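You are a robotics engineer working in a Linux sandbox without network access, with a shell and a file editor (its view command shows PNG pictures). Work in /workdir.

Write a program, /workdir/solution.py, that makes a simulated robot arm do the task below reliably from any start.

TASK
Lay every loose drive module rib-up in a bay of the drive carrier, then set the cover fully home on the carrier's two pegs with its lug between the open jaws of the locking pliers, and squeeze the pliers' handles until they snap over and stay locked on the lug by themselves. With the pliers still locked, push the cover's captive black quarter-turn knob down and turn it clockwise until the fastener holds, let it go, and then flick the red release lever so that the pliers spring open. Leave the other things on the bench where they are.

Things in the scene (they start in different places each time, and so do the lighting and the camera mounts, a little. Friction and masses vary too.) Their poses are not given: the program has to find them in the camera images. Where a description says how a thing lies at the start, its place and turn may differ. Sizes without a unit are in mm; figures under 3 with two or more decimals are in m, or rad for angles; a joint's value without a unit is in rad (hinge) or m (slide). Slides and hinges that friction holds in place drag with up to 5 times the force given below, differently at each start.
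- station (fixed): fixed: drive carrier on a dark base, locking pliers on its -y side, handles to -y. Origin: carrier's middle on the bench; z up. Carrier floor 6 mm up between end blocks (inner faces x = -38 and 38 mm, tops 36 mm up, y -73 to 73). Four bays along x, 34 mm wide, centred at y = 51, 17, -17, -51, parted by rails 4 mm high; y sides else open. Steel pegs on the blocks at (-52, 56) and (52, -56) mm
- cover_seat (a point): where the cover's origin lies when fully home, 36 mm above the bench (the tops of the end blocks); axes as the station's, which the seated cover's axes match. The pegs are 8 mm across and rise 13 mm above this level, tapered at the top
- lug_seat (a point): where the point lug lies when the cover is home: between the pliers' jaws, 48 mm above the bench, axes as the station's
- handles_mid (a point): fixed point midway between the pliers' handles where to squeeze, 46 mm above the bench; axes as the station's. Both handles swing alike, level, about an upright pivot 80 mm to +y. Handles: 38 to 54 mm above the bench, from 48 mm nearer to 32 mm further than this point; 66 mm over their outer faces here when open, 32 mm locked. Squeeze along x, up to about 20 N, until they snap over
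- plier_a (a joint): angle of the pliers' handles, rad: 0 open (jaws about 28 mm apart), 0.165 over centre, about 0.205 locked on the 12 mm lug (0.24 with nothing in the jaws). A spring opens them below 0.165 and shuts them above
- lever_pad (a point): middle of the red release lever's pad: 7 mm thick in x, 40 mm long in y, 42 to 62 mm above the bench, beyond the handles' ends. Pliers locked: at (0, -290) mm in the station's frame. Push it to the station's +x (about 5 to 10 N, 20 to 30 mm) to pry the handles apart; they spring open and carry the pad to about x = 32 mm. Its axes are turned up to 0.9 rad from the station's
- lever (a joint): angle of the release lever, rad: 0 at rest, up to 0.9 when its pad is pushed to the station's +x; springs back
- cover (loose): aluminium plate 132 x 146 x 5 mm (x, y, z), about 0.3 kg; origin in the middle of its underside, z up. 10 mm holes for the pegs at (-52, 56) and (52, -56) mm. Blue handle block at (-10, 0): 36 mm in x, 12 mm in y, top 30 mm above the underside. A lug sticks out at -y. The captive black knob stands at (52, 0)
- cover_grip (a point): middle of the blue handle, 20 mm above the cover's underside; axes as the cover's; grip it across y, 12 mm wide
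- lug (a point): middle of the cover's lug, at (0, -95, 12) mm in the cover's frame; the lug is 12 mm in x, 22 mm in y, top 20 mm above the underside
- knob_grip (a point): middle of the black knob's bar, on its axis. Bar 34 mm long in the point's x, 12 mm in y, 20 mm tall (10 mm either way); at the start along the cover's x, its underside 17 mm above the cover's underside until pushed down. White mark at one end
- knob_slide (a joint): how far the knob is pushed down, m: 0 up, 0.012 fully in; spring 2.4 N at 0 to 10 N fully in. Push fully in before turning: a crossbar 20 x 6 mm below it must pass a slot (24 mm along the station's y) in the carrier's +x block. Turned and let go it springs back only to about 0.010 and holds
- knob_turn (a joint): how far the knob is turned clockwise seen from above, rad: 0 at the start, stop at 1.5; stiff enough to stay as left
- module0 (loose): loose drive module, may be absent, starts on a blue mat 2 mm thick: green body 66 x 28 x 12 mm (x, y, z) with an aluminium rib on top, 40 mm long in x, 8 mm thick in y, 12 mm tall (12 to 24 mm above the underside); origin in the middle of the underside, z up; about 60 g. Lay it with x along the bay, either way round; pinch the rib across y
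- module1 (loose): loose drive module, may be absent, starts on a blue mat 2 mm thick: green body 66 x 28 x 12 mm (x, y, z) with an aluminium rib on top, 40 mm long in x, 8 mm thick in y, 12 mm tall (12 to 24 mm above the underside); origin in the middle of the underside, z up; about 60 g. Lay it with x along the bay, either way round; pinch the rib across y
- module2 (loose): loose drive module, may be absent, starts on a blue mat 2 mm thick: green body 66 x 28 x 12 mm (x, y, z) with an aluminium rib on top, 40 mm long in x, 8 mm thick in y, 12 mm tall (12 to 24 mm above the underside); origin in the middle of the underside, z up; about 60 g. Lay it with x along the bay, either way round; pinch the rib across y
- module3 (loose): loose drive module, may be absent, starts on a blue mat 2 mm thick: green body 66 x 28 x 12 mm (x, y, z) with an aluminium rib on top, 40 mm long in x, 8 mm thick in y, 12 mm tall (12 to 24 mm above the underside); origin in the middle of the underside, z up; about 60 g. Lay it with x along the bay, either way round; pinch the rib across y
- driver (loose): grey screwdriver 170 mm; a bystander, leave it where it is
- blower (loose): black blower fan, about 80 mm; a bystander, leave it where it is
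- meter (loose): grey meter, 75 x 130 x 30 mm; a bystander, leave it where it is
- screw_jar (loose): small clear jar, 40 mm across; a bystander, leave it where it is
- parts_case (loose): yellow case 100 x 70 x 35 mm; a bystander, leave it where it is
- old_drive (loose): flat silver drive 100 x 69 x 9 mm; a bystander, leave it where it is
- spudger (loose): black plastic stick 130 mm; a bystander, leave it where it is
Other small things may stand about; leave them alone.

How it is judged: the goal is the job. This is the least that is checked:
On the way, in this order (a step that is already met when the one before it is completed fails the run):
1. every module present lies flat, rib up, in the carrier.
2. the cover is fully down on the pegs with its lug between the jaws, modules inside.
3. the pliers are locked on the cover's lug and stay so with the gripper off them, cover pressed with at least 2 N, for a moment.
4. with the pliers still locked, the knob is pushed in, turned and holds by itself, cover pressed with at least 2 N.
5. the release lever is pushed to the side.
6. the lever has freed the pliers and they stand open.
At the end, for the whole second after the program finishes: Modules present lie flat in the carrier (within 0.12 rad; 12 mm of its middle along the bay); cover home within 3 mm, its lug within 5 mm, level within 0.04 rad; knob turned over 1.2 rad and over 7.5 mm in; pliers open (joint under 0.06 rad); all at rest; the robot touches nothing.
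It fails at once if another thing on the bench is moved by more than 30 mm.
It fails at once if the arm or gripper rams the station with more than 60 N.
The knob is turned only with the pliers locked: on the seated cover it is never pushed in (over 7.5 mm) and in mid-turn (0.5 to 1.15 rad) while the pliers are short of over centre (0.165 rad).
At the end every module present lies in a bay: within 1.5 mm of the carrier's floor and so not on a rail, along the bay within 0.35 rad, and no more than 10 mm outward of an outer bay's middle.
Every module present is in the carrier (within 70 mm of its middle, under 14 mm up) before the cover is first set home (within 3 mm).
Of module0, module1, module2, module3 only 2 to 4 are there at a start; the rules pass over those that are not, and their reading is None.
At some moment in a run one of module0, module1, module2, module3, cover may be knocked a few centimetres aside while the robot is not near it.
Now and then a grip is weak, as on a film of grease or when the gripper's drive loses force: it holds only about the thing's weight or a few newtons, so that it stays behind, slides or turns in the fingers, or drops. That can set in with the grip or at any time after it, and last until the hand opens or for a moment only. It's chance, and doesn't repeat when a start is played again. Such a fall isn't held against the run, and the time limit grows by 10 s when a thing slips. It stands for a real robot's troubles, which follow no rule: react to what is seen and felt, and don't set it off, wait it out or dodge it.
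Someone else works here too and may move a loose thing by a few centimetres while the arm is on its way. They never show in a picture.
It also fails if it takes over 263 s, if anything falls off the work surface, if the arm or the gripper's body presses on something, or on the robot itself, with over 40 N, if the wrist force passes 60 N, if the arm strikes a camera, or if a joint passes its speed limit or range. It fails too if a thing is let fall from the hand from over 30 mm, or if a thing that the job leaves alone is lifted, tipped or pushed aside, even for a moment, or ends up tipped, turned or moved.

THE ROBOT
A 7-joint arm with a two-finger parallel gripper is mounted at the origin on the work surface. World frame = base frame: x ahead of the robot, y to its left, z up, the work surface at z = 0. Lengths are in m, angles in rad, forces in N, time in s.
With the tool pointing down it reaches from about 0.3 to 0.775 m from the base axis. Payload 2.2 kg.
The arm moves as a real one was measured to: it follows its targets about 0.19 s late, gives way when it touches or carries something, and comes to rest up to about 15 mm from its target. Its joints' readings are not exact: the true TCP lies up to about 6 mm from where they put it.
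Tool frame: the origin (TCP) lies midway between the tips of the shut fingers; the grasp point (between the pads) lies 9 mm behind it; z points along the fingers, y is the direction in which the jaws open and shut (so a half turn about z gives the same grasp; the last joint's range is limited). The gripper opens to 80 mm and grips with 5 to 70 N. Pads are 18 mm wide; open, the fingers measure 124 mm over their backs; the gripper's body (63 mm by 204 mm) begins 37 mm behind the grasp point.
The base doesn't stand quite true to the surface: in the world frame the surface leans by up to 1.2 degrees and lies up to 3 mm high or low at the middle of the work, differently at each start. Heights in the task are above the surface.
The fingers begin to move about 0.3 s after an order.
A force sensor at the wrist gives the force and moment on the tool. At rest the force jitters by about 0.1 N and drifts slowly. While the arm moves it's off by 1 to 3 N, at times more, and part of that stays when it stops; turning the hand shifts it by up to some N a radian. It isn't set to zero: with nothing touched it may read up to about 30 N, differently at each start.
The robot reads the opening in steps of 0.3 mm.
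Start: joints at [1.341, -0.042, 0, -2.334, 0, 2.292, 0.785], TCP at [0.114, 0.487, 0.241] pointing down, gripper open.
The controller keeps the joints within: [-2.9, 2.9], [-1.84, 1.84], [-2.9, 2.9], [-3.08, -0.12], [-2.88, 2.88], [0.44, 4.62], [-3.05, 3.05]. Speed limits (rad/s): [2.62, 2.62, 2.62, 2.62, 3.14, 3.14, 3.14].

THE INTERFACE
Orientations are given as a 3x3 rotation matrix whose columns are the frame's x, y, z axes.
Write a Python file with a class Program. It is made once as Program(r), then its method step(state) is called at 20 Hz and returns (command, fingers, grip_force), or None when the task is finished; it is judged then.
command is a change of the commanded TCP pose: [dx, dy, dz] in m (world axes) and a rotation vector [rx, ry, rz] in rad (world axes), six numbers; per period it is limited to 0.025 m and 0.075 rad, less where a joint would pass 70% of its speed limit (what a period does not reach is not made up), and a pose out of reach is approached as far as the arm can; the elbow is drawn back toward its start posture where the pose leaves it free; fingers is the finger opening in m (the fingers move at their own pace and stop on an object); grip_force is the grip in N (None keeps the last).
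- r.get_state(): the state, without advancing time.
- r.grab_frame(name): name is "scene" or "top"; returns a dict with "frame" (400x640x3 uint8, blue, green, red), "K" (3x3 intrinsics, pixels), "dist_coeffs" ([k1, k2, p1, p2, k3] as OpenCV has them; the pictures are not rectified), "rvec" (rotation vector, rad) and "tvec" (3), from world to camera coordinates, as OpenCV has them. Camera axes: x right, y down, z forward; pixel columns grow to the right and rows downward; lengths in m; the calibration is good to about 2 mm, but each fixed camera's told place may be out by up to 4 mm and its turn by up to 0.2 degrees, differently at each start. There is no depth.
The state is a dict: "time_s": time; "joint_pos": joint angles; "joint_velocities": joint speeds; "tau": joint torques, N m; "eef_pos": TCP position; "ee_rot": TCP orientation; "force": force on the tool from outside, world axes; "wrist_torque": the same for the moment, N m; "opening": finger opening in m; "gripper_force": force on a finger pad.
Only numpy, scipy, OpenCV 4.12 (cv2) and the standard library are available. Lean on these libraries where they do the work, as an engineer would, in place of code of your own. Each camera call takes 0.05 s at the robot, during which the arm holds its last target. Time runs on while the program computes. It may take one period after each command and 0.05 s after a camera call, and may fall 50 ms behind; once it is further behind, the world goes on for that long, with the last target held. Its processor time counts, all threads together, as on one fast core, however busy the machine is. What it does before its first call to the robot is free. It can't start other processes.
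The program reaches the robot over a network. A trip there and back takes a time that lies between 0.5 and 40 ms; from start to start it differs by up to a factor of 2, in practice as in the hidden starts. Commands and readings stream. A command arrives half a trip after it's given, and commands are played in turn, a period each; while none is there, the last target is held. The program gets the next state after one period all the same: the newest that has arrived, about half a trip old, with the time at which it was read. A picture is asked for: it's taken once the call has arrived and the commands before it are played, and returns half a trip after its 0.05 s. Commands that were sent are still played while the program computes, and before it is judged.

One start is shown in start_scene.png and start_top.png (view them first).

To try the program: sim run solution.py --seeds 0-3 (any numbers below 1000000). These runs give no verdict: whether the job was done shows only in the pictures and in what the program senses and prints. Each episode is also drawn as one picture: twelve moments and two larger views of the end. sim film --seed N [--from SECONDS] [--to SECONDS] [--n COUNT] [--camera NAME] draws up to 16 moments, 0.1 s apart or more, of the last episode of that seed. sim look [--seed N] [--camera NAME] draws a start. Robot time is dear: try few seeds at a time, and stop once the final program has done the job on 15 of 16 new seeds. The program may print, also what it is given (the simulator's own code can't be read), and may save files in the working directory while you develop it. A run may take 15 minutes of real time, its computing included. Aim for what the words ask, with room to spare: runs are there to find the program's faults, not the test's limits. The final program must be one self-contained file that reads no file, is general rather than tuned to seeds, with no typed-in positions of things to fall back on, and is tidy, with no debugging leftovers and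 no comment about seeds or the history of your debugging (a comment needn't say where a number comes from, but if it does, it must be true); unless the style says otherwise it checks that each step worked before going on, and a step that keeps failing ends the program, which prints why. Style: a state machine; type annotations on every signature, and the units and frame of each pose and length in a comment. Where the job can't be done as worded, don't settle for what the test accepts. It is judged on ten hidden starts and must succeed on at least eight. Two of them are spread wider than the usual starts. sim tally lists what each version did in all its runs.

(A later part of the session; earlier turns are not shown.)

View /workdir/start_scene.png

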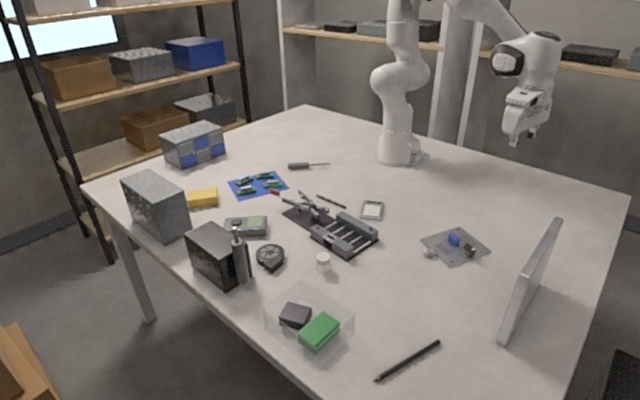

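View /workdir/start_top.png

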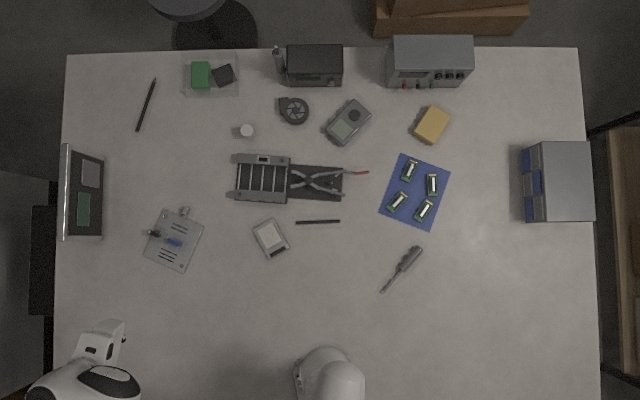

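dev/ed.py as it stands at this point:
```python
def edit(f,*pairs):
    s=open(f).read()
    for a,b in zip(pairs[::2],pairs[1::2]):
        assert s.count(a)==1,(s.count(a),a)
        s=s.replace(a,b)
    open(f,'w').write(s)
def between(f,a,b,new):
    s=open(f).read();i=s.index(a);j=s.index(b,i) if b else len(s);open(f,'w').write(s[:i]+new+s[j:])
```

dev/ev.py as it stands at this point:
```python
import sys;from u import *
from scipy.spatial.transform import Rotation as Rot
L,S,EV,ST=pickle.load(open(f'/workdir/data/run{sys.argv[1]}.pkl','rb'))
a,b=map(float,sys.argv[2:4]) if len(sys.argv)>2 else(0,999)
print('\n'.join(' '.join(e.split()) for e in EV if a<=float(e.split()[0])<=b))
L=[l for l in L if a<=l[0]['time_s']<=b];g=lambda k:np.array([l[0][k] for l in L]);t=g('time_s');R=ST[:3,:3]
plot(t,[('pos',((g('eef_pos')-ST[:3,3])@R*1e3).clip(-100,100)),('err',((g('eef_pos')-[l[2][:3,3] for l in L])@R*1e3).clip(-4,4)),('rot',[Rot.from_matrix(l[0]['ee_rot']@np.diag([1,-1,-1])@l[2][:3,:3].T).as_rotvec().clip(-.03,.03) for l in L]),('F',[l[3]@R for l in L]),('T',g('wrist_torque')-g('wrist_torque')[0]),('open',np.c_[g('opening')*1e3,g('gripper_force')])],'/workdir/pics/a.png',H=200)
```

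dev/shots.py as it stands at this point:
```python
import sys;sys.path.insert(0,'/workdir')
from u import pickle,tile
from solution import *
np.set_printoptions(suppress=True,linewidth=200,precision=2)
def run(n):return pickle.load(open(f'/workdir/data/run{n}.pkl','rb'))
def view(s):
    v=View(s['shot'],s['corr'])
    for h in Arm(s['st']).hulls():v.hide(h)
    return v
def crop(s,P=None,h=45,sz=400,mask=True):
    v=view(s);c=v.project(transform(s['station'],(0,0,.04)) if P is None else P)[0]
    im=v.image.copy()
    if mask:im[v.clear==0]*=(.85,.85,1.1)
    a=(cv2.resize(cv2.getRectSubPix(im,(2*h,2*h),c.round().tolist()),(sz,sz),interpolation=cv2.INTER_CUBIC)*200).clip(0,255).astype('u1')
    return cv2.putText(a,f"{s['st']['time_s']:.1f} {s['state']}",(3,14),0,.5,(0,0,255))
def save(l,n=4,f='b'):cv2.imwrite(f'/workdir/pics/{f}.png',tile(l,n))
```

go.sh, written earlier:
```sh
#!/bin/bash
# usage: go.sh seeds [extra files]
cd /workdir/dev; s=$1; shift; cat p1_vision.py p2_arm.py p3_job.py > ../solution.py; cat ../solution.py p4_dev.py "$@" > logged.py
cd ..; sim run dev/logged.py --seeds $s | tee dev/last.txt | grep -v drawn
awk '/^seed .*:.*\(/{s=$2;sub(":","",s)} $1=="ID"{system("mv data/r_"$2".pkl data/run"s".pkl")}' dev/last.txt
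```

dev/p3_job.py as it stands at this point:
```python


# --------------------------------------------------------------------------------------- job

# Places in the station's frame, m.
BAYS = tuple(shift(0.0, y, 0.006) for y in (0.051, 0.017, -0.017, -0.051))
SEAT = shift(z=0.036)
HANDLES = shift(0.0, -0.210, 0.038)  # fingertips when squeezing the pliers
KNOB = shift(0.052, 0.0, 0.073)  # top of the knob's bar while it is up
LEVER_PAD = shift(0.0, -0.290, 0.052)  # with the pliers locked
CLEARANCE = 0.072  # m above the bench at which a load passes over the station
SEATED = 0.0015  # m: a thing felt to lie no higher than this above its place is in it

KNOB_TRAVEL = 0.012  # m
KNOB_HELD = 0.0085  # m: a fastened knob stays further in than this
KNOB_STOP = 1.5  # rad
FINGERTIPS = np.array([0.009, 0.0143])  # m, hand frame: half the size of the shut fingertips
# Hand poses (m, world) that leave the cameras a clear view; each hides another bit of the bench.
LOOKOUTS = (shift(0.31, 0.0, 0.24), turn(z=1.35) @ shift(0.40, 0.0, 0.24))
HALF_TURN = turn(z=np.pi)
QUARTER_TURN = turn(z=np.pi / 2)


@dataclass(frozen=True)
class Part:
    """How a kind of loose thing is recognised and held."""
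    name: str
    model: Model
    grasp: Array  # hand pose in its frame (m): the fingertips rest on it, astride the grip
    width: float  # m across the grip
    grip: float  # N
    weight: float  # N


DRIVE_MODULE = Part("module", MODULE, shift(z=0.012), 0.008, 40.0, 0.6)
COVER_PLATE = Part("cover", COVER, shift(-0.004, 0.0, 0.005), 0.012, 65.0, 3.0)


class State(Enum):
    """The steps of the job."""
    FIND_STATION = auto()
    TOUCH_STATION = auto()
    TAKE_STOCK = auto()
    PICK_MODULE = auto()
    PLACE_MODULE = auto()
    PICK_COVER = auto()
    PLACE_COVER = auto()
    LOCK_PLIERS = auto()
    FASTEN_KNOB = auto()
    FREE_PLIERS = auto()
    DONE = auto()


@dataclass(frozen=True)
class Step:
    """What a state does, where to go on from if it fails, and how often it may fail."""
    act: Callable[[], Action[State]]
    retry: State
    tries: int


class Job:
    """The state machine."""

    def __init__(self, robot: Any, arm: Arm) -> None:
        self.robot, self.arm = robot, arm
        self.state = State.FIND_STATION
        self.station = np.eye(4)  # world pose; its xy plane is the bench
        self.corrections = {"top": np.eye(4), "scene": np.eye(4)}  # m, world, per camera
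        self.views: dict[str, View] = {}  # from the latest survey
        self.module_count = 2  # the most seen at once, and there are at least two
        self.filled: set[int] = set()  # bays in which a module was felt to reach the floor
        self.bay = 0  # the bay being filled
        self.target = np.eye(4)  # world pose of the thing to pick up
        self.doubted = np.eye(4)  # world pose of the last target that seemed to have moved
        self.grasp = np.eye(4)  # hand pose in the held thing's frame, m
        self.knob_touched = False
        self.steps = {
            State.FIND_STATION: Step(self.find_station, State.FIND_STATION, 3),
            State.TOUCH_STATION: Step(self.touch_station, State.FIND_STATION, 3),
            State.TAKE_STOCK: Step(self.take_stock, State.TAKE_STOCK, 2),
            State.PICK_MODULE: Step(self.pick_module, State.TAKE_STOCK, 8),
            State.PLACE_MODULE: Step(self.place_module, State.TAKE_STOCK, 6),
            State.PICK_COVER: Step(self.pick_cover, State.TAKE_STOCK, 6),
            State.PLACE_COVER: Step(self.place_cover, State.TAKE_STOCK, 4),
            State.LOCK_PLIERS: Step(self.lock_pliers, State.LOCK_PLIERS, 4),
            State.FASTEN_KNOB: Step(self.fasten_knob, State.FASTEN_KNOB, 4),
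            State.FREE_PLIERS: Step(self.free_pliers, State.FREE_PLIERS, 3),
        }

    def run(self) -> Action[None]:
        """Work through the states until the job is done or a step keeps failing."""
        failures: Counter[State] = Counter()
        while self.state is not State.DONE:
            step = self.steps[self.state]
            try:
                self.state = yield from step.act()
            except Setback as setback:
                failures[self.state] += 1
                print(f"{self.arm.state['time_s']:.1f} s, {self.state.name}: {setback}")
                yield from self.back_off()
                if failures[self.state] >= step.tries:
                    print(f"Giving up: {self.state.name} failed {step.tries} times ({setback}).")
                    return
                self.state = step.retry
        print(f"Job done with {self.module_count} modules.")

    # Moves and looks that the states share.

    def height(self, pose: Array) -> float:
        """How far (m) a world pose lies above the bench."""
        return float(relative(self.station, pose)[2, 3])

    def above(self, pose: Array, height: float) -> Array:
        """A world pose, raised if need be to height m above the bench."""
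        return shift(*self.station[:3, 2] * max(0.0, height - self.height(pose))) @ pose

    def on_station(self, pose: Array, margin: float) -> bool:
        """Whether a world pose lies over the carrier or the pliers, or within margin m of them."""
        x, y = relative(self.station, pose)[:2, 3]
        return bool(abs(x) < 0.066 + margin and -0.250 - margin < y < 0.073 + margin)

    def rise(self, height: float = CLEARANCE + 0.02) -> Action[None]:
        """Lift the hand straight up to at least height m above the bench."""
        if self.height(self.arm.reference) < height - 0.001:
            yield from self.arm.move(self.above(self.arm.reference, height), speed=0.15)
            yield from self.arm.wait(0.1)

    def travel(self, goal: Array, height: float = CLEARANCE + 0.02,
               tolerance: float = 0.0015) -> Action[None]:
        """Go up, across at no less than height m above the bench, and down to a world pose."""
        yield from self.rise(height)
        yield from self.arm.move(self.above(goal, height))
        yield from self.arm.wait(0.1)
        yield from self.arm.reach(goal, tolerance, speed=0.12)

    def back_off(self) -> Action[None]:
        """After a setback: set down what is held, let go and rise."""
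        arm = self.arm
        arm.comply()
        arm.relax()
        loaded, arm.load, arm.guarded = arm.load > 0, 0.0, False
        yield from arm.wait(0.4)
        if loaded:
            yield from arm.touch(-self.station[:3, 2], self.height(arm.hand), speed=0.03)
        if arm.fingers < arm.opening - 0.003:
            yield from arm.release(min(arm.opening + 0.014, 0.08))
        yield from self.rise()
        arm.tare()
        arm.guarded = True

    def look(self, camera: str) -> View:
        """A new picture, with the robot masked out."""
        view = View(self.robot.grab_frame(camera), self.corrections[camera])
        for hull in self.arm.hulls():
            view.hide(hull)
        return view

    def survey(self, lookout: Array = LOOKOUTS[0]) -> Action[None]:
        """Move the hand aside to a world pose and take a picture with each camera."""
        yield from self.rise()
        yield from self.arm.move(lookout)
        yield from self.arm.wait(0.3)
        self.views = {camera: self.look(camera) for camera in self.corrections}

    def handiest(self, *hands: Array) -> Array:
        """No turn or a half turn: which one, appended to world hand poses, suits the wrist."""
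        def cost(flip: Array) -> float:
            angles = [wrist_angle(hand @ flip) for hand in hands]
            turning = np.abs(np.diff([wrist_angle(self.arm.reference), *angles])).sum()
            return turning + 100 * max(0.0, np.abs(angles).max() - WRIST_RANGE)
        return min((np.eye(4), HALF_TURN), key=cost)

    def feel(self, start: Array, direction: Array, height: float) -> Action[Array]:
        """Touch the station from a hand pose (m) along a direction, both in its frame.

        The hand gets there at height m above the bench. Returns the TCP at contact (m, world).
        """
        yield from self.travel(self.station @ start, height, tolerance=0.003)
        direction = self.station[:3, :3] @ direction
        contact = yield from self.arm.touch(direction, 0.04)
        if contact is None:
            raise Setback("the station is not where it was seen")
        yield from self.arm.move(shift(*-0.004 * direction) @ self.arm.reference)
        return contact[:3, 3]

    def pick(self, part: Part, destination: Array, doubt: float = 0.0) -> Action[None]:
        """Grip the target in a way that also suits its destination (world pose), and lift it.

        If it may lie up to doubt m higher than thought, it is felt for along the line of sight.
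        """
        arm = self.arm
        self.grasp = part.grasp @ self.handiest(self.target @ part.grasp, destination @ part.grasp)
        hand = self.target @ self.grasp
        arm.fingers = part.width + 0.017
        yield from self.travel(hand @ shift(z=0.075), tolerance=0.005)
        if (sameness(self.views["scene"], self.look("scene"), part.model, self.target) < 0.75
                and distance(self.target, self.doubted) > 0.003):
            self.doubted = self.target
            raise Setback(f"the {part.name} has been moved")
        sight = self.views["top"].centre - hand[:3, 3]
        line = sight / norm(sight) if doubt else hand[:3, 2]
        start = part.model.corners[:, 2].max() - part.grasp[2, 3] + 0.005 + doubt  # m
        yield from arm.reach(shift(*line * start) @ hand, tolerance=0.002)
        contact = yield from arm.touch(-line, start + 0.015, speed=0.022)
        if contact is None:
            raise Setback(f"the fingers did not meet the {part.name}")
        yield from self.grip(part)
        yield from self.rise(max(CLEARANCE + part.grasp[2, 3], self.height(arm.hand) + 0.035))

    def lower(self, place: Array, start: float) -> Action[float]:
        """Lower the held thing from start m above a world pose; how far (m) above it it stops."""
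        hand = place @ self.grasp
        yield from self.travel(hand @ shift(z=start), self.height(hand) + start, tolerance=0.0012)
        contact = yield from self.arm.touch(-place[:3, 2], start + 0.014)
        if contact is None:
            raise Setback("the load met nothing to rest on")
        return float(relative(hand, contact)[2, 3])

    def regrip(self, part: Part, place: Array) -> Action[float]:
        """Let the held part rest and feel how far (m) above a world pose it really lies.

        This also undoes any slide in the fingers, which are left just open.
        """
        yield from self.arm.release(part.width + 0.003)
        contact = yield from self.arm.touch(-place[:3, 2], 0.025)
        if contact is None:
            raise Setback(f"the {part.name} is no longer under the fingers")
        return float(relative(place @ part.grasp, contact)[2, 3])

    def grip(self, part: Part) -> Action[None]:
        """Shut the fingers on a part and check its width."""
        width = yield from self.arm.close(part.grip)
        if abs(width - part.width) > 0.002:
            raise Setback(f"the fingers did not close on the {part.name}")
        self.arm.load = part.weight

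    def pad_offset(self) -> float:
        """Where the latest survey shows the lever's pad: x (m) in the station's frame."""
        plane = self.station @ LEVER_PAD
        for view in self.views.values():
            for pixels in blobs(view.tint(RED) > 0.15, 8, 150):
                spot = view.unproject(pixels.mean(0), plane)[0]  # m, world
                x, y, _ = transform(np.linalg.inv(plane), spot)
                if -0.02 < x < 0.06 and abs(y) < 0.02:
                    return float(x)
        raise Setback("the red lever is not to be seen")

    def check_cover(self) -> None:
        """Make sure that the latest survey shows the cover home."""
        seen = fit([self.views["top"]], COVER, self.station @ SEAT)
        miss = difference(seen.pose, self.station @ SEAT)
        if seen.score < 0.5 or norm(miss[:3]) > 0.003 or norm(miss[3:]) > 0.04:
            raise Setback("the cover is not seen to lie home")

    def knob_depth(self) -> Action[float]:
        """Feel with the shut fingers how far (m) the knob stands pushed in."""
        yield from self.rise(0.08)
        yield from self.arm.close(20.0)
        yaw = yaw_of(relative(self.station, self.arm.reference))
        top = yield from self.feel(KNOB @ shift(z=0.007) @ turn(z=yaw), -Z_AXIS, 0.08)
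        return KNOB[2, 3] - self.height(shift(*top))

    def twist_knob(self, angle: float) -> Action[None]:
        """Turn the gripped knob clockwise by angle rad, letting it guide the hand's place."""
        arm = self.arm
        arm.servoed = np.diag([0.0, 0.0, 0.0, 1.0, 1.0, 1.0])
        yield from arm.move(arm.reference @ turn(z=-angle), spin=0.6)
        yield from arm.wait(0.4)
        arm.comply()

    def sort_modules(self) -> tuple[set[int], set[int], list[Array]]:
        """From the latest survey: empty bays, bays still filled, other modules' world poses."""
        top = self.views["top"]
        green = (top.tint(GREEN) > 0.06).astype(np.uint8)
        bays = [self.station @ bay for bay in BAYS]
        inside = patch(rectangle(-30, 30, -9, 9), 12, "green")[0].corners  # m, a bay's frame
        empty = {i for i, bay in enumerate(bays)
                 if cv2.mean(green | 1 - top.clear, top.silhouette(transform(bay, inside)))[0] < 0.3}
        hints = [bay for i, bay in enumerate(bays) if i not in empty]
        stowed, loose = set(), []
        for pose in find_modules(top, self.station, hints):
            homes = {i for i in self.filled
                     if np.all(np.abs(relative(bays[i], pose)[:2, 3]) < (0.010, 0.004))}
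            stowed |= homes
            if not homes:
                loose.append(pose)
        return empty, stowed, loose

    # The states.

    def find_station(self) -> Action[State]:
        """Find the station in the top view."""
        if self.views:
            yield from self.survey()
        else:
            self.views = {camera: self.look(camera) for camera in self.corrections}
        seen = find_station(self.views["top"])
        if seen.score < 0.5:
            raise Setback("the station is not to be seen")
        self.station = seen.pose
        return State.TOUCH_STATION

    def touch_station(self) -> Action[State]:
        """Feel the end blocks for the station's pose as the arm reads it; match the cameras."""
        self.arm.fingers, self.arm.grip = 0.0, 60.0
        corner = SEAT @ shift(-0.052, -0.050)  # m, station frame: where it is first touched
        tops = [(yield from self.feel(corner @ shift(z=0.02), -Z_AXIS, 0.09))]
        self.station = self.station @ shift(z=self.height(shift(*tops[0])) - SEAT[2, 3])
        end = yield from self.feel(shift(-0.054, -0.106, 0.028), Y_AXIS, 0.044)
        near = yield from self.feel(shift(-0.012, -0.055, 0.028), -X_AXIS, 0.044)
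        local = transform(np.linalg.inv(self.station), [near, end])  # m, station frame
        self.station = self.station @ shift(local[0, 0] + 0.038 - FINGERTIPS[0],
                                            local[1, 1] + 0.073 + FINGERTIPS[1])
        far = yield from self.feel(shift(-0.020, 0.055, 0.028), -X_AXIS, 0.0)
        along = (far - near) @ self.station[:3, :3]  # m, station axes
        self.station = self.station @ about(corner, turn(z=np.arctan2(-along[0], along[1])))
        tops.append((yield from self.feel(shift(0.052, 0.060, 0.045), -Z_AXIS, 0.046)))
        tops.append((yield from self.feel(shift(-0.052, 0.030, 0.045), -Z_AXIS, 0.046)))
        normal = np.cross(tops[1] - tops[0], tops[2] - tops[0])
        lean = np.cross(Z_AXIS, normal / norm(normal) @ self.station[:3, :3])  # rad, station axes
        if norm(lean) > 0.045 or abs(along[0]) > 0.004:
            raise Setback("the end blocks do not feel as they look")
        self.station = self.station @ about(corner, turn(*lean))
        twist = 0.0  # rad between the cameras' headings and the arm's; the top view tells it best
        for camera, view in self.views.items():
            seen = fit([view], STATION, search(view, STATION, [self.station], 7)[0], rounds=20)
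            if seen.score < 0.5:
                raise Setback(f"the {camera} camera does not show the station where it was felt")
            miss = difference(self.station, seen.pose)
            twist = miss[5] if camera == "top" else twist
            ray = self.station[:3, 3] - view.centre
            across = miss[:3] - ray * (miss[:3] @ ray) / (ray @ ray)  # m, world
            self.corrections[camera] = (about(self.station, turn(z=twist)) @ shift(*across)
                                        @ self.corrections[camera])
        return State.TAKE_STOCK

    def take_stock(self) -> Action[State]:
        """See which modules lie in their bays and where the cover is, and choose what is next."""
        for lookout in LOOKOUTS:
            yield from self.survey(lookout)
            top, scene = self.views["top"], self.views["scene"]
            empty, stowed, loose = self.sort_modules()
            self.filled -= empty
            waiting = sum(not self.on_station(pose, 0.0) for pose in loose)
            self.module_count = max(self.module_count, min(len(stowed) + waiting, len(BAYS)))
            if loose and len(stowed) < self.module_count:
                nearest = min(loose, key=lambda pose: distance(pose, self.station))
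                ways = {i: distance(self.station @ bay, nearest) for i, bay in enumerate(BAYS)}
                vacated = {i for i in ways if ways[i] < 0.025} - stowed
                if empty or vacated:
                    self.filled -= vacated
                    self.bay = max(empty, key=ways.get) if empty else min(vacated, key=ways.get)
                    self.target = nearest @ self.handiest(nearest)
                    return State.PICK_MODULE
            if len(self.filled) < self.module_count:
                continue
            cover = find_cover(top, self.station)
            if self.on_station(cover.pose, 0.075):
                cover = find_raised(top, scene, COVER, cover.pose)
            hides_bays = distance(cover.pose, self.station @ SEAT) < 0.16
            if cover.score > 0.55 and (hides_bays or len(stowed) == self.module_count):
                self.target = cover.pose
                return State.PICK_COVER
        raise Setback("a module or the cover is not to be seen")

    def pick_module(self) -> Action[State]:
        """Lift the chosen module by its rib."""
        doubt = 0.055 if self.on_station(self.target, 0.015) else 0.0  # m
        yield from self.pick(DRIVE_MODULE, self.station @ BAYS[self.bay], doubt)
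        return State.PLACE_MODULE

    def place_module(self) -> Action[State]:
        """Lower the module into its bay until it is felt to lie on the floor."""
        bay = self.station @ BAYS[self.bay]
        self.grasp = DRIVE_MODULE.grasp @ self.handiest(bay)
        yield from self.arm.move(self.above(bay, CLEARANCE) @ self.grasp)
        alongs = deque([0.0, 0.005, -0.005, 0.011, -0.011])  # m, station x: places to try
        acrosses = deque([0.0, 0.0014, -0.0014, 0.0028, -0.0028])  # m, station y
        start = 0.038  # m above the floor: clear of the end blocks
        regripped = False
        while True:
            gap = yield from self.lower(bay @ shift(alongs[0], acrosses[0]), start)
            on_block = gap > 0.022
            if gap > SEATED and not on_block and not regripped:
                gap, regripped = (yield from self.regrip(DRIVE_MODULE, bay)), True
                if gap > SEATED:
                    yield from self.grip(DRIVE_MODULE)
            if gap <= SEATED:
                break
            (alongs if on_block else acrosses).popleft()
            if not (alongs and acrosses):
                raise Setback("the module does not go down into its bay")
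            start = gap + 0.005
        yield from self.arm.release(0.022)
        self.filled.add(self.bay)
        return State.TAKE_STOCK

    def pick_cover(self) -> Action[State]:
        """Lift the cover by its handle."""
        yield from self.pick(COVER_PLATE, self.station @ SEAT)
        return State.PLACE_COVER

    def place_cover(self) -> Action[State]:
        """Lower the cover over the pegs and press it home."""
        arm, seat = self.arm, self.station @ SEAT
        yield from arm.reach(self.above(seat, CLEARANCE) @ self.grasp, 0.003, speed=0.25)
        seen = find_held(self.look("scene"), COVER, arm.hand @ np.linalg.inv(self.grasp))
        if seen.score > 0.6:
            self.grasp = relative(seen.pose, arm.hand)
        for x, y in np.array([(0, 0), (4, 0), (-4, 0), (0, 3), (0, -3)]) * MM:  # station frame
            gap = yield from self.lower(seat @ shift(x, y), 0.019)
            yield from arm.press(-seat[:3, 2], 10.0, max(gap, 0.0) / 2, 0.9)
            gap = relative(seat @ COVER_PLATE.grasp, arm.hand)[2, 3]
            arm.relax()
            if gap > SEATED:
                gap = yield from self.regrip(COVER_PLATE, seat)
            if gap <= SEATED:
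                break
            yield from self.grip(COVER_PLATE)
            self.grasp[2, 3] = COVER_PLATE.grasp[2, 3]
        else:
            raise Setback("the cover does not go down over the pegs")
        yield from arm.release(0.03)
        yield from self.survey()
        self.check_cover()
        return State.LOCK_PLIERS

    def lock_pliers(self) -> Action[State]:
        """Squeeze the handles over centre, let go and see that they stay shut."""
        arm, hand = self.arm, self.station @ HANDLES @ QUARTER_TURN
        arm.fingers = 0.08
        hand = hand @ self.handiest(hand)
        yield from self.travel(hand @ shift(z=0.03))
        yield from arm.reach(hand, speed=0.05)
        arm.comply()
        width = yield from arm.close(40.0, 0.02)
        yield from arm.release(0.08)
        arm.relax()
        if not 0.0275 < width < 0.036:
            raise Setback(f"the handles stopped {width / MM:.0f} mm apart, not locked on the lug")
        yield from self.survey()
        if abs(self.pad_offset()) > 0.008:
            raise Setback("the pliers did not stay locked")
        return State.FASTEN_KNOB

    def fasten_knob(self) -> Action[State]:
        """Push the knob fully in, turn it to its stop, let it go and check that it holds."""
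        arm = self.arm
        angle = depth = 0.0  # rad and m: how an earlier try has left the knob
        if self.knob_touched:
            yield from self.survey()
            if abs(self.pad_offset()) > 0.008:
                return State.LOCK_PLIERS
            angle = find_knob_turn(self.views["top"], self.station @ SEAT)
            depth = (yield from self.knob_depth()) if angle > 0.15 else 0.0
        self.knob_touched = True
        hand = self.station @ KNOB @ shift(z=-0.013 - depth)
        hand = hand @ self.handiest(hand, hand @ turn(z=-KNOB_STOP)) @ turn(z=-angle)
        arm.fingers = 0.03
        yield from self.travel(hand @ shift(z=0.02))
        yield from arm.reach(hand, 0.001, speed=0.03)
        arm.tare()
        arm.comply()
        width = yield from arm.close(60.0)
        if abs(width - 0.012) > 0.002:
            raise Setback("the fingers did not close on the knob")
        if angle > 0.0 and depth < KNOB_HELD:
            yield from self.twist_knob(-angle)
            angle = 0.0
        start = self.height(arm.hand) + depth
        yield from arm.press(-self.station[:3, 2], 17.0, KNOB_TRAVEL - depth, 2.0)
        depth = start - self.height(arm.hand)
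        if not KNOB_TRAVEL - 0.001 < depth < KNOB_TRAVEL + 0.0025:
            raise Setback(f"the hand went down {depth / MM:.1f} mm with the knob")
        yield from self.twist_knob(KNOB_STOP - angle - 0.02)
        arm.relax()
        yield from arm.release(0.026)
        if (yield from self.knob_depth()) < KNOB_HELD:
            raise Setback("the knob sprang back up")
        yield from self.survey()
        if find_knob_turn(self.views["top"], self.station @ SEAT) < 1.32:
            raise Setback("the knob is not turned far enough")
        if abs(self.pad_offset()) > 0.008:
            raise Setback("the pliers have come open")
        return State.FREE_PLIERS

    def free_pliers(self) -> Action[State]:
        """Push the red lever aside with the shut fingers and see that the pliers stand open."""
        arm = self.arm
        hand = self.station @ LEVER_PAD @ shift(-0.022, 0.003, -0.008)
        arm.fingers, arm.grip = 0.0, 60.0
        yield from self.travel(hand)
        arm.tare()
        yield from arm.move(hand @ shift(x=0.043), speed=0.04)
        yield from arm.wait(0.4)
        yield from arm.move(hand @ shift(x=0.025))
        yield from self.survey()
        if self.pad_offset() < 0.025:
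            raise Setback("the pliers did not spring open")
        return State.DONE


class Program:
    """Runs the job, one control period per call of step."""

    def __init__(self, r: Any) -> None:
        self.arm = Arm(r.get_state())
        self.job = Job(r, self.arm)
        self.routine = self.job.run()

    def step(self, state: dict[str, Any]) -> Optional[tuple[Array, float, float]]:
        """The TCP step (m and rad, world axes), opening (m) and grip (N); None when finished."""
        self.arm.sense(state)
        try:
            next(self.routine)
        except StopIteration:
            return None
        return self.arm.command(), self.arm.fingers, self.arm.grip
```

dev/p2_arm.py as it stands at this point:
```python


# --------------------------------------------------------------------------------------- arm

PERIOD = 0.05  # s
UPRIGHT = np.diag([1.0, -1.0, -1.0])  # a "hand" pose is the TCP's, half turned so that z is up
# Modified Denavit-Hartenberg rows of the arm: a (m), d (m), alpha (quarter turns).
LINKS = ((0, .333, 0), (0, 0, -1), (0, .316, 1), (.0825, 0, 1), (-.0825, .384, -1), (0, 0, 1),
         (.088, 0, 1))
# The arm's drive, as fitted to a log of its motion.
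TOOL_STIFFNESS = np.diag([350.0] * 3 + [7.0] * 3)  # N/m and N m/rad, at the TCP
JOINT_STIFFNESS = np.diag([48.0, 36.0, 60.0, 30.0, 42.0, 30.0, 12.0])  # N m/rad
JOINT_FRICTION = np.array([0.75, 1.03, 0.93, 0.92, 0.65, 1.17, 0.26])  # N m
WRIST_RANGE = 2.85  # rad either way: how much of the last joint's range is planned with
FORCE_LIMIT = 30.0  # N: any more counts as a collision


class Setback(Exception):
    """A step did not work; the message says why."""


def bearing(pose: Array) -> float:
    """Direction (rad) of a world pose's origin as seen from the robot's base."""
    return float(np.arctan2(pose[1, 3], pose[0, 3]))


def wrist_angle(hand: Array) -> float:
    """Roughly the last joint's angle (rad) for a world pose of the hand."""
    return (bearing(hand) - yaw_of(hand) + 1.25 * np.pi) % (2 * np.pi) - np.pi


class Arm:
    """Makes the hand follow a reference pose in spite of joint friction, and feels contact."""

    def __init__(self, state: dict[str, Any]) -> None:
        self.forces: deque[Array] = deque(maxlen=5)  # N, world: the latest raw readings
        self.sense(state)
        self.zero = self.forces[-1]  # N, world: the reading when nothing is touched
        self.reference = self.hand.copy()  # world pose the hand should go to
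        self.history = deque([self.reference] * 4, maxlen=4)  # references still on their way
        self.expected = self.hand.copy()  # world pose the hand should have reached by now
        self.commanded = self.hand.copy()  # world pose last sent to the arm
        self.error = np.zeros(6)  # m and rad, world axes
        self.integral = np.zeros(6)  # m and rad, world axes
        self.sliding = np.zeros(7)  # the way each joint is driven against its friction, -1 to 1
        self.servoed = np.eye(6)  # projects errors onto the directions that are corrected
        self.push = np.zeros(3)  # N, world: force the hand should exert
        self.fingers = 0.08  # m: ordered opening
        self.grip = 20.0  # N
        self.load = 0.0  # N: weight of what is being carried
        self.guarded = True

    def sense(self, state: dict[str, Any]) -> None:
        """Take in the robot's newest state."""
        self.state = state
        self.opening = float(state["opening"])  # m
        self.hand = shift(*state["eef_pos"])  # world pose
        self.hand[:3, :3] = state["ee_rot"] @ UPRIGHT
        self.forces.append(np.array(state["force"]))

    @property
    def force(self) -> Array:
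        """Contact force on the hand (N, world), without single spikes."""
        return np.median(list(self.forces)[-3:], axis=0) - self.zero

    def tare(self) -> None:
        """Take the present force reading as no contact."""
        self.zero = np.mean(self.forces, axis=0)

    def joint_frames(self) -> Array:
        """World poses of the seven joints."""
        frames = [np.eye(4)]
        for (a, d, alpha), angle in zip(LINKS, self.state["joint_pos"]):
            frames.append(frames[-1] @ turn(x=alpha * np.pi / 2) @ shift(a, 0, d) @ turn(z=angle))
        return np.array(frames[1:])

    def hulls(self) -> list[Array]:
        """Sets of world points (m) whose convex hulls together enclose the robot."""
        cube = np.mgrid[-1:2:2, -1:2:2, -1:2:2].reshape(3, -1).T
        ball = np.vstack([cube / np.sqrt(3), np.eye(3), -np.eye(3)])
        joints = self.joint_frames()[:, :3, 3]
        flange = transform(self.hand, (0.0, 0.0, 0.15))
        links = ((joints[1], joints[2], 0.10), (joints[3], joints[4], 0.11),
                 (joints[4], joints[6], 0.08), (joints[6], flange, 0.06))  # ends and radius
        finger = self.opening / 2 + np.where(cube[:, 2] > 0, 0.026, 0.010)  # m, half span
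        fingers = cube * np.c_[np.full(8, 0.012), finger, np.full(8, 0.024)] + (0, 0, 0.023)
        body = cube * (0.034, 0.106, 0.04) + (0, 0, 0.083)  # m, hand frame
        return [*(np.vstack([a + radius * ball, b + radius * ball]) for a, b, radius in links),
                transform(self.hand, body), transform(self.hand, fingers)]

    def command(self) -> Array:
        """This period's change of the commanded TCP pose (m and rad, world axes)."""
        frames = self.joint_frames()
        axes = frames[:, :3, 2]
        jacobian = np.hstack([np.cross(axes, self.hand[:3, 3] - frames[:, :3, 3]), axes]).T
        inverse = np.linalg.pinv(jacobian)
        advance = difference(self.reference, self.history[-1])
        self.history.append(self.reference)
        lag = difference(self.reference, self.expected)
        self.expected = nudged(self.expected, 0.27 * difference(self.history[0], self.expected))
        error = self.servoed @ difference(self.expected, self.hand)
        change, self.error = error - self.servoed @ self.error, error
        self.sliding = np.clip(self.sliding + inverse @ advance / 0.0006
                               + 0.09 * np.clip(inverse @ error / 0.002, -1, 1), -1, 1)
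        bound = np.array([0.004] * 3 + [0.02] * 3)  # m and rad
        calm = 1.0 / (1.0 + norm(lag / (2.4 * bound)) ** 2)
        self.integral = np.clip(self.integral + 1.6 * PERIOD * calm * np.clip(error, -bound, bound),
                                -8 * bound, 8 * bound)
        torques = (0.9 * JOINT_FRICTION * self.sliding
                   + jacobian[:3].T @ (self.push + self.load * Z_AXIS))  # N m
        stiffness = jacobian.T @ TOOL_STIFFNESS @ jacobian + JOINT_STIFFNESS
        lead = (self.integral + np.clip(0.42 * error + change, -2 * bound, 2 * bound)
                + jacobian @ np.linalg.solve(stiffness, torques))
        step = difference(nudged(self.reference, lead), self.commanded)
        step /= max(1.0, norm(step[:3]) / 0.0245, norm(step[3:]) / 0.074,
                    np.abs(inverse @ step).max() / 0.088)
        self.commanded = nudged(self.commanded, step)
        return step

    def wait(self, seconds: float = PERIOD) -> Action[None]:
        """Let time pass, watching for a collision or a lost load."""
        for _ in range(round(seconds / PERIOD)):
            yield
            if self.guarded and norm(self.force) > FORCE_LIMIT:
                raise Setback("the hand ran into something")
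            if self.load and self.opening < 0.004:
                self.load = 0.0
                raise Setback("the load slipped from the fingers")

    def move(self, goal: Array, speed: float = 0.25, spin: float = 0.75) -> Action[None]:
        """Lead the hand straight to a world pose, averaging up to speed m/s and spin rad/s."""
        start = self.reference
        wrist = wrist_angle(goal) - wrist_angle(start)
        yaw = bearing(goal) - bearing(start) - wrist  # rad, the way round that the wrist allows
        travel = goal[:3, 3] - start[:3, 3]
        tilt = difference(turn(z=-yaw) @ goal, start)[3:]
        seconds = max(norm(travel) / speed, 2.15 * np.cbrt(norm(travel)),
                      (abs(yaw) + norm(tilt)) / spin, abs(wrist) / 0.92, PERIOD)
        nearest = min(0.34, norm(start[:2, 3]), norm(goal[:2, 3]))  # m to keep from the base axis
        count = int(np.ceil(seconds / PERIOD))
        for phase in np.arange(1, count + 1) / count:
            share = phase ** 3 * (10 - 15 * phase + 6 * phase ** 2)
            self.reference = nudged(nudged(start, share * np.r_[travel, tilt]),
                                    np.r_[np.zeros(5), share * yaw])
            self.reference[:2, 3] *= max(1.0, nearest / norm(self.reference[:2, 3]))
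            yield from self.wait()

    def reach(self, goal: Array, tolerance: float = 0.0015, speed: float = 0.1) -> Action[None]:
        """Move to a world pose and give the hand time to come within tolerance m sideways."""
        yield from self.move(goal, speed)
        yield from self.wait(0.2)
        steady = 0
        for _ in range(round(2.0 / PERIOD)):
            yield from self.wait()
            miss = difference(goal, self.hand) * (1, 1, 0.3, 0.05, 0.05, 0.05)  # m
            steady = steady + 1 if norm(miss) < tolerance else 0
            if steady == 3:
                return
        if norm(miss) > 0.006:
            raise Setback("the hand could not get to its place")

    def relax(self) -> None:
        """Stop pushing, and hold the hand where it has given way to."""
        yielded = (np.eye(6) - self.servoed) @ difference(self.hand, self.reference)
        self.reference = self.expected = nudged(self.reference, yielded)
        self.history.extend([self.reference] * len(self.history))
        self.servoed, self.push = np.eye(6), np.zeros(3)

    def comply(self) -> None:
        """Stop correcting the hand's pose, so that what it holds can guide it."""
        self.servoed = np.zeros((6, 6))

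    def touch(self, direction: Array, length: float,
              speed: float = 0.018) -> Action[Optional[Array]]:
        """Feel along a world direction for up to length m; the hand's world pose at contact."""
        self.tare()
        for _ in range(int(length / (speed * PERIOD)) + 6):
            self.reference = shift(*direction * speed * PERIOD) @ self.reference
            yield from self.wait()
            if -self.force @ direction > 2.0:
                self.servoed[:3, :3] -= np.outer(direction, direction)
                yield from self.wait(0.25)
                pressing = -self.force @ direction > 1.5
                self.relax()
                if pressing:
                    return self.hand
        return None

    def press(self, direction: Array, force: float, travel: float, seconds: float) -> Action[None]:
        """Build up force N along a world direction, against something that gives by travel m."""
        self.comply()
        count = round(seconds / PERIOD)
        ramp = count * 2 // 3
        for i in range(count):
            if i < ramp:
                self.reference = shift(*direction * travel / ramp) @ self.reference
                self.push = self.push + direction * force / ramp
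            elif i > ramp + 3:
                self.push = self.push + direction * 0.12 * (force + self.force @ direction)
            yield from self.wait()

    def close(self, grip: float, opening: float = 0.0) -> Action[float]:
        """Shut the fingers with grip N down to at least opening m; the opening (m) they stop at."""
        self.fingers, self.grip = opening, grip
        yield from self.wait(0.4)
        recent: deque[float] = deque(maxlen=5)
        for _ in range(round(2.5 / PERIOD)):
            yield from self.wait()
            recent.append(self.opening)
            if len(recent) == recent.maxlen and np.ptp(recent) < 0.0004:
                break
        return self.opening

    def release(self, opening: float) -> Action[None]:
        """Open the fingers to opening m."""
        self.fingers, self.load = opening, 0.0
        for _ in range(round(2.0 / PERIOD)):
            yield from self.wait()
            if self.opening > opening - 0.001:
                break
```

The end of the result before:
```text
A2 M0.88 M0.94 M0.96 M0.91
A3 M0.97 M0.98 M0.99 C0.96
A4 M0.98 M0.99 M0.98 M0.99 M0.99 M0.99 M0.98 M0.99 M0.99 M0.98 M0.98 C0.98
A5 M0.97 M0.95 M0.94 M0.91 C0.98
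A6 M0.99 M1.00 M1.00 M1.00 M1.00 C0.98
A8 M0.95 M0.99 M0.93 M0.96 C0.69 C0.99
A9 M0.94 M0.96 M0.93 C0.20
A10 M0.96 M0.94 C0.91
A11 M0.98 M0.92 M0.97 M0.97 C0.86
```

```bash
cd /workdir/dev; python3 - <<'E'
from ed import *
f='p3_job.py'
edit(f,'self.target) < 0.75','self.target) < 0.8',
'''        if seen.score > 0.6:
            self.grasp = relative(seen.pose, arm.hand)
''','''        if seen.score > 0.55:
            slip = relative(believed, seen.pose)
            if tilt_of(slip) < 0.15:  # one view cannot tell so small a swing from a slide
                slip = shift(slip[0, 3], 0.0, min(slip[2, 3], 0.0))
            self.grasp = relative(slip, self.grasp)
''','''        seen = find_held(self.look("scene"), COVER, arm.hand @ np.linalg.inv(self.grasp))''','''        believed = arm.hand @ np.linalg.inv(self.grasp)
        seen = find_held(self.look("scene"), COVER, believed)''','shift(x, y), 0.019)','shift(x, y), 0.021)',
'''        yield from self.grip(part)
        yield from self.rise(max(CLEARANCE + part.grasp[2, 3], self.height(arm.hand) + 0.035))
''','''        yield from self.grip(part)
        yield from self.rise(max(CLEARANCE + part.grasp[2, 3], self.height(arm.hand) + 0.035))
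        if arm.grip_is_weak():
            raise Setback(f"the grip is too weak to carry the {part.name}")
''')
edit('p2_arm.py','''    def joint_frames''','''    def grip_is_weak(self) -> bool:
        """Whether the pads press with much less than the ordered force."""
        return self.state["gripper_force"] < 0.4 * self.grip

    def joint_frames''')
E
cat > x_drop.py <<'E'
PLAN={}
def hook(s,o):
    if o is None:return o
    t=s.arm.state['time_s'];n=s.job.state.name
    if G.get('n')!=n:
        G['n']=n;G['t']=t+PLAN[n].pop(0) if PLAN.get(n) else 1e9
    if G['t']<=t:
        G['until']=t+.35;G['t']=1e9;say('INJECT',loc(s.arm.hand))
    if t<G.get('until',0):return o[0],.016,o[2]
    return o
E
echo "PLAN={'PLACE_MODULE':[.3,.75,99,1.0,99,1.4],'PLACE_COVER':[.9,3.0]}" > x_p.py; ./go.sh 12-13 x_drop.py x_p.py; for s in 12 13; do python3 ev.py $s 25 300 | grep -v == | cut -c1-130; done
```

```text
seed 12: ran (171.57 s, 4.0 s of it while the program computed)
  peaks (forces smoothed over 0.04 s; joint_speed as a share of its limit): {'wrist_N': 13.51, 'joint_speed': 0.56}; upsets: ['module1 knocked at 14.6 s']
  printed:
    35.3 s, PLACE_MODULE: the load slipped from the fingers
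    47.0 s, PLACE_MODULE: the load slipped from the fingers
    78.1 s, PLACE_MODULE: the load slipped from the fingers
    109.3 s, PLACE_MODULE: the load slipped from the fingers
    158.6 s, PLACE_COVER: the load slipped from the fingers
    163.9 s, TAKE_STOCK: a module or the cover is not to be seen
    169.2 s, TAKE_STOCK: a module or the cover is not to be seen
    Giving up: TAKE_STOCK failed 2 times (a module or the cover is not to be seen).
    ID 48486 corr [ 3.  -2.7 -0.4 -4.5] [-0.1 -3.4  2.8 -4.5] lean [-18.7   6.9 999.8]
seed 13: ran (195.52 s, 3.59 s of it while the program computed)
  peaks (forces smoothed over 0.04 s; joint_speed as a share of its limit): {'wrist_N': 21.67, 'joint_speed': 0.52}; upsets: ['cover was moved 32 mm at 14.6 s', 'module0 knocked at 46.8 s']
  printed:
    35.1 s, PLACE_MODULE: the load slipped from the fingers
    46.7 s, PLACE_MODULE: the load slipped from the fingers
    73.8 s, PLACE_MODULE: the load slipped from the fingers
    102.2 s, PLACE_MODULE: the module does not go down into its bay
    116.3 s, PLACE_MODULE: the load slipped from the fingers
    128.2 s, PICK_MODULE: the grip is too weak to carry the module
    191.5 s, PLACE_MODULE: the module does not go down into its bay
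    Giving up: PLACE_MODULE failed 6 times (the module does not go down into its bay).
    ID 123551 corr [ 0.6 -3.8 -0.4 -6.9] [ 2.4 -3.7  0.4 -6.9] lean [   6.1   -7.4 1000. ]
2 run
26.8 find_modules [ 130.7 -517.6 -126.3] [ 98.4 -604.4 101.3] [ 218.5 -499.9 709.4] [ 197.4 -581.6 -216. ]
32.3 touch [ 130.7 -517.5 15.7 -125.7 2.4] F[-1.1 0.5 5.1]
33.1 close 7.6 40N F[-0. -0.5 0.5]
34.4 INJECT [ 130. -516.2 83.7 -129.8 9.5]
38.0 find_modules [ 121.4 -437. -640.3] [ 98.9 -604.3 101.3] [ 218.5 -499.9 709.4] [ 197.4 -581.6 -216. ]
43.5 touch [ 122. -436.8 13.1 -640.4 4. ] F[-1.4 0.5 5.1]
44.4 close 7.6 40N F[ 0. -0.1 0.6]
46.1 INJECT [ 111.7 -380.8 79.9 -567.4 1.4]
49.6 find_modules [ 80.1 -170.4 -845.4] [ 98.4 -604.4 -0. ] [ 218.5 -499.9 709.4] [ 197.4 -581.6 -216.1]
57.0 touch [ 81.6 -169.8 15. -844.6 3.3] F[-0.4 0.4 4.3]
57.8 close 7.6 40N F[0.1 0.3 0.7]
63.9 touch [ 0.6 51.6 20.7 0. 3.2] F[-0.6 -0.6 4.6]
65.2 touch [-0.1 51. 17.7 -0.4 0.4] F[-1.8 -0.8 5.4]
68.7 find_modules [ 98.9 -604.3 101.3] [ 218.5 -499.9 709.4] [ 3.4 50.3 7.6] [ 197.4 -581.5 -216.3]
74.4 touch [ 218.7 -499.8 15.6 711. 2.2] F[-0.8 0.7 4.5]
75.2 close 7.6 40N F[-0.1 0.2 1.4]
77.2 INJECT [ 203.6 -452.9 80.7 924.4 2.8]
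81.9 find_modules [ 146. -345. 1710.5] [ 98.4 -604.4 101.3] [ 3.4 50.2 8.5] [ 197.4 -581.6 -214.9]
88.2 touch [ 146.6 -344.9 12.3 -1433.4 4.8] F[-1.8 0.4 5.4]
89.0 close 7.6 40N F[-0.1 0.1 1. ]
96.0 touch [ 0.5 17.6 18. 0.4 2.6] F[-1. -0.5 5.3]
99.4 find_modules [ 4.9 18.7 3141.1] [ 3.5 50.2 4.1] [ 98.9 -604.3 101.3] [ 197.4 -581.6 -215.4]
105.2 touch [ 99. -604.2 16.3 102.5 2.5] F[-1.4 0.9 4.8]
106.0 close 7.6 40N F[-0.3 0.1 0.3]
108.4 INJECT [ 56.3 -317.2 81.6 56.3 4.3]
112.0 find_modules [ 74.9 -114.6 274.7] [ 4.8 19.3 -3137. ] [ 3.5 50.2 2.6] [ 197.5 -581.5 -215.6]
119.5 touch [ 76.4 -113.9 15.1 275.2 3.5] F[-0.6 -0.1 4.4]
120.3 close 7.6 42N F[ 0.1 -0. 2.2]
126.0 touch [ 0.8 -16.5 21.6 -0.5 4.4] F[-0.8 0.3 3.8]
127.4 touch [ -0.1 -17.6 17.8 -1.1 0.6] F[-1.8 -0.9 5.6]
130.8 find_modules [ 0.6 -16.7 6.4] [ 4.9 18.7 -3140.4] [ 3.6 50.2 2.6] [ 197.4 -581.6 -215.7]
136.6 touch [ 197.6 -581.3 16.3 -215. 1.4] F[-0.8 1.2 4.2]
137.4 close 7.6 40N F[-0.2 -0. 0.7]
144.8 touch [ 0.7 -50.5 17.9 -1. 4.3] F[-1.1 -0.2 5.2]
148.2 find_modules [ 1.9 -48.9 18.1] [ 0.4 -18.2 -0.8] [ 4.9 19.2 -3138.4] [ 3.4 49.2 0.3]
148.2 find_cover [ -49.9 176.2 -0. 1305.5 0. ] 0.87
155.0 touch [ -50.8 172.4 5. 1305. 1.1] F[-1.6 -1.5 5.4]
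155.8 close 11.7 65N F[-0. -0.4 1. ]
157.7 INJECT [-34.6 125.4 73.5 947.8 5.3]
161.5 find_modules [ 2.1 -48.4 11.5]
163.9 find_modules [ 2.2 -48.5 1.8]
166.8 find_modules [ 2. -48.5 9.5]
169.2 find_modules [ 2.2 -48.3 3.6]
26.7 find_modules [ 57. -517.5 -211.9] [ -39.7 -498.2 -137.2] [ -44.6 -587.5 -405.4] [ 39.8 -599.1 202.7]
32.2 touch [ -39.6 -498.3 15.7 -136.6 3.3] F[-1. 1.4 5. ]
33.0 close 7.6 40N F[0.3 0.1 0.5]
34.3 INJECT [ -39.7 -496.5 83.9 -140.9 6.3]
37.8 find_modules [ 57. -517.2 -213.5] [ -30.4 -416. 582.8] [ -44.6 -587.5 -405.4] [ 39.8 -599.1 202.7]
43.3 touch [ -29.9 -416.7 12.9 586. 5.1] F[-1.3 0.7 6.1]
44.1 close 7.6 40N F[ 0.1 -0.2 1.2]
45.8 INJECT [ -22.1 -348.5 80.5 500.9 3.3]
49.3 find_modules [ -13.7 -172.8 189. ] [ -32.1 -522.3 -392.8] [ 57.2 -517.5 -211. ] [ 39.9 -597.6 202.7]
54.2 touch [ -13.3 -171.8 66. 187.3 5.4] F[-2. -0. 7.3]
54.9 close 7.6 40N F[ 0.3 -0.1 1.8]
61.1 touch [ 1.2 51.2 17.8 -0.1 5.3] F[-0.6 -0.3 4. ]
64.4 find_modules [ -32.1 -522.2 -393. ] [ 57.1 -517.2 -213.1] [ 0.8 49.8 -21.2] [ 39.8 -599.1 202.7]
70.2 touch [ 57.1 -517.2 15.9 -212.4 1.4] F[-0.9 0.8 4.1]
70.9 close 7.6 40N F[ 0. -0.2 0.2]
72.9 INJECT [ 52.1 -375.8 79.3 -158. 2.6]
76.4 find_modules [ -32.2 -522.3 -392.7] [ 64.2 -137.6 -370.7] [ 1. 50.4 -17.6] [ 39.8 -599.1 202.7]
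83.6 touch [ 65.9 -137.5 16.8 -370.6 4.3] F[-0.2 -0. 4.4]
84.4 close 7.6 41N F[1. 0.2 1.8]
89.1 touch [ 0.9 50.6 44.9 3.8 6.9] F[-0.6 -0.5 3.4]
91.3 touch [ 5.1 52.3 44.4 4.3 6.5] F[-1.2 -0. 4.7]
93.6 touch [-3.8 50.5 45.5 -0.8 4.1] F[-0.3 -0.4 3.6]
97.9 touch [ 6.1 51.4 44.7 3.3 4.5] F[-5. -2. 8.6]
102.2 touch [-5.9 51.3 45.7 -0.1 5.8] F[-0.3 -0.5 4.4]
103.1 touch [-3.6 52.2 45.2 -0.5 11.2] F[-0.7 -0.3 5.3]
106.3 find_modules [-1.9 57.6 -7.5] [ -32.1 -522.2 -391.8] [ 39.8 -599.1 202.7]
112.4 touch [-1.5 53.7 41.8 -6.5 4. ] F[-1.3 -0.8 6.1]
113.2 close 7.6 40N F[0.6 0.3 2.3]
115.5 INJECT [ -1.3 -50.4 80.3 -2.8 2.6]
119.2 find_modules [ -3.3 -51. -15. ] [ -32.2 -522.2 -397.6] [ 0.6 49.8 -19.8] [ 39.8 -599.1 202.7]
126.4 touch [ 1.7 50.5 17.7 -19.4 3.5] F[-0.5 -0.7 4.7]
127.2 close 7.9 13N F[0.6 0.2 1.6]
131.3 touch [ 2.4 50.6 17.8 -30.6 5.2] F[-1.1 -0.5 6.6]
134.6 find_modules [ -3.1 -50.8 -11.5] [ -32.2 -522.2 -396.1] [ 1.6 50.4 -20.9] [ 39.9 -597.6 202.7]
142.1 touch [ 2.7 50.5 17.7 -20.4 3.9] F[-1.3 -0.8 5.9]
142.8 close 7.6 41N F[0.3 0.4 1.7]
148.7 touch [ 0.8 -16.5 17.9 -0.4 4.4] F[-1.4 -0.2 5.7]
151.9 find_modules [ 0.7 -17.9 -40.9] [ -3.1 -51.1 -11. ] [ -32.2 -522.2 -394.2] [ 39.8 -599.1 202.7]
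159.0 touch [ -2.3 -50.8 17.8 -12.1 3.8] F[-1.3 -0.1 5.5]
159.8 close 7.6 40N F[0.4 0.2 2.2]
165.8 touch [ 0.9 51.2 17.8 1.7 4.5] F[-1.2 -0.2 5.2]
169.1 find_modules [ 1.1 -17.7 -20. ] [ -32.2 -522.3 -387.9] [ 1.6 50.5 -27.7] [ 39.8 -599.1 202.7]
174.7 touch [ -32.2 -522.3 15.9 -387.5 2.5] F[-1.1 0.9 4.8]
175.5 close 7.6 40N F[-0. -0.4 0.3]
181.5 touch [ 0.4 50.9 41.9 -4.3 5.2] F[-0.7 -0.3 4.5]
184.1 touch [ 4.4 53.2 42. 1.6 5. ] F[-4.3 -0.5 7.1]
186.9 touch [-4.1 50.1 42. 2. 4. ] F[-1. -0.4 5.2]
189.0 touch [12.8 52. 47.7 0.6 7.6] F[-1.7 -0.1 4.3]
191.5 touch [-11.2 51.1 47.7 0.8 0.5] F[-1.2 -0.2 4.6]
192.5 touch [-10.8 51.2 47.4 0.7 1.2] F[-1.7 -0.7 7.6]
```

```bash
cd /workdir/dev; for n in 12 13; do cp ../data/run$n.pkl ../data/runA$n.pkl; done; python3 -c "
from shots import *
o=[]
S=run('A12')[1];o+=[crop(s,transform(s['station'],(0,.05,0)),h=55,mask=False) for s in S if 161<s['st']['time_s']<162]
S=run('A13')[1];o+=[crop(s,h=55,mask=False) for s in S if 76<s['st']['time_s']<77]
save(o)
ins=patch(rectangle(-30,30,-9,9),12,'green')[0].corners
for n in 'A2 A3 A4 A5 A6 A8 A9 A10 A11 A12 A13'.split():
  s=[s for s in run(n)[1] if s['state']=='TAKE_STOCK' and s['cam']=='top' and s['st']['time_s']>58][0];v=view(s)
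  print(n,*[np.array([cv2.mean((v.tint(1)>t).astype('u1'),v.silhouette(transform(s['station']@b,ins)))[0] for b in BAYS]) for t in(.03,.04,.06)])
"
```

View /workdir/pics/b.png

```text
A2 [0.75 0.66 0.   0.  ] [0.7  0.57 0.   0.  ] [0.58 0.48 0.   0.  ]
A3 [0.76 0.78 0.   0.  ] [0.7 0.7 0.  0. ] [0.61 0.64 0.   0.  ]
A4 [0.   0.   0.02 0.75] [0.   0.   0.   0.68] [0.   0.   0.   0.55]
A5 [0.   0.   0.82 0.81] [0.   0.   0.71 0.76] [0.   0.   0.64 0.64]
A6 [0.   0.   0.66 0.73] [0.   0.   0.56 0.67] [0.   0.   0.42 0.47]
A8 [0.   0.   0.79 0.73] [0.   0.   0.71 0.66] [0.   0.   0.61 0.54]
A9 [0.   0.   0.81 0.74] [0.   0.   0.78 0.69] [0.   0.   0.67 0.61]
A10 [0.69 0.68 0.   0.  ] [0.6  0.61 0.   0.  ] [0.44 0.48 0.   0.  ]
A11 [0.   0.   0.83 0.83] [0.   0.   0.76 0.77] [0.   0.   0.66 0.68]
A12 [0.69 0.   0.   0.  ] [0.66 0.   0.   0.  ] [0.58 0.   0.   0.  ]
A13 [0.56 0.   0.   0.  ] [0.51 0.   0.   0.  ] [0.31 0.   0.   0.  ]
```

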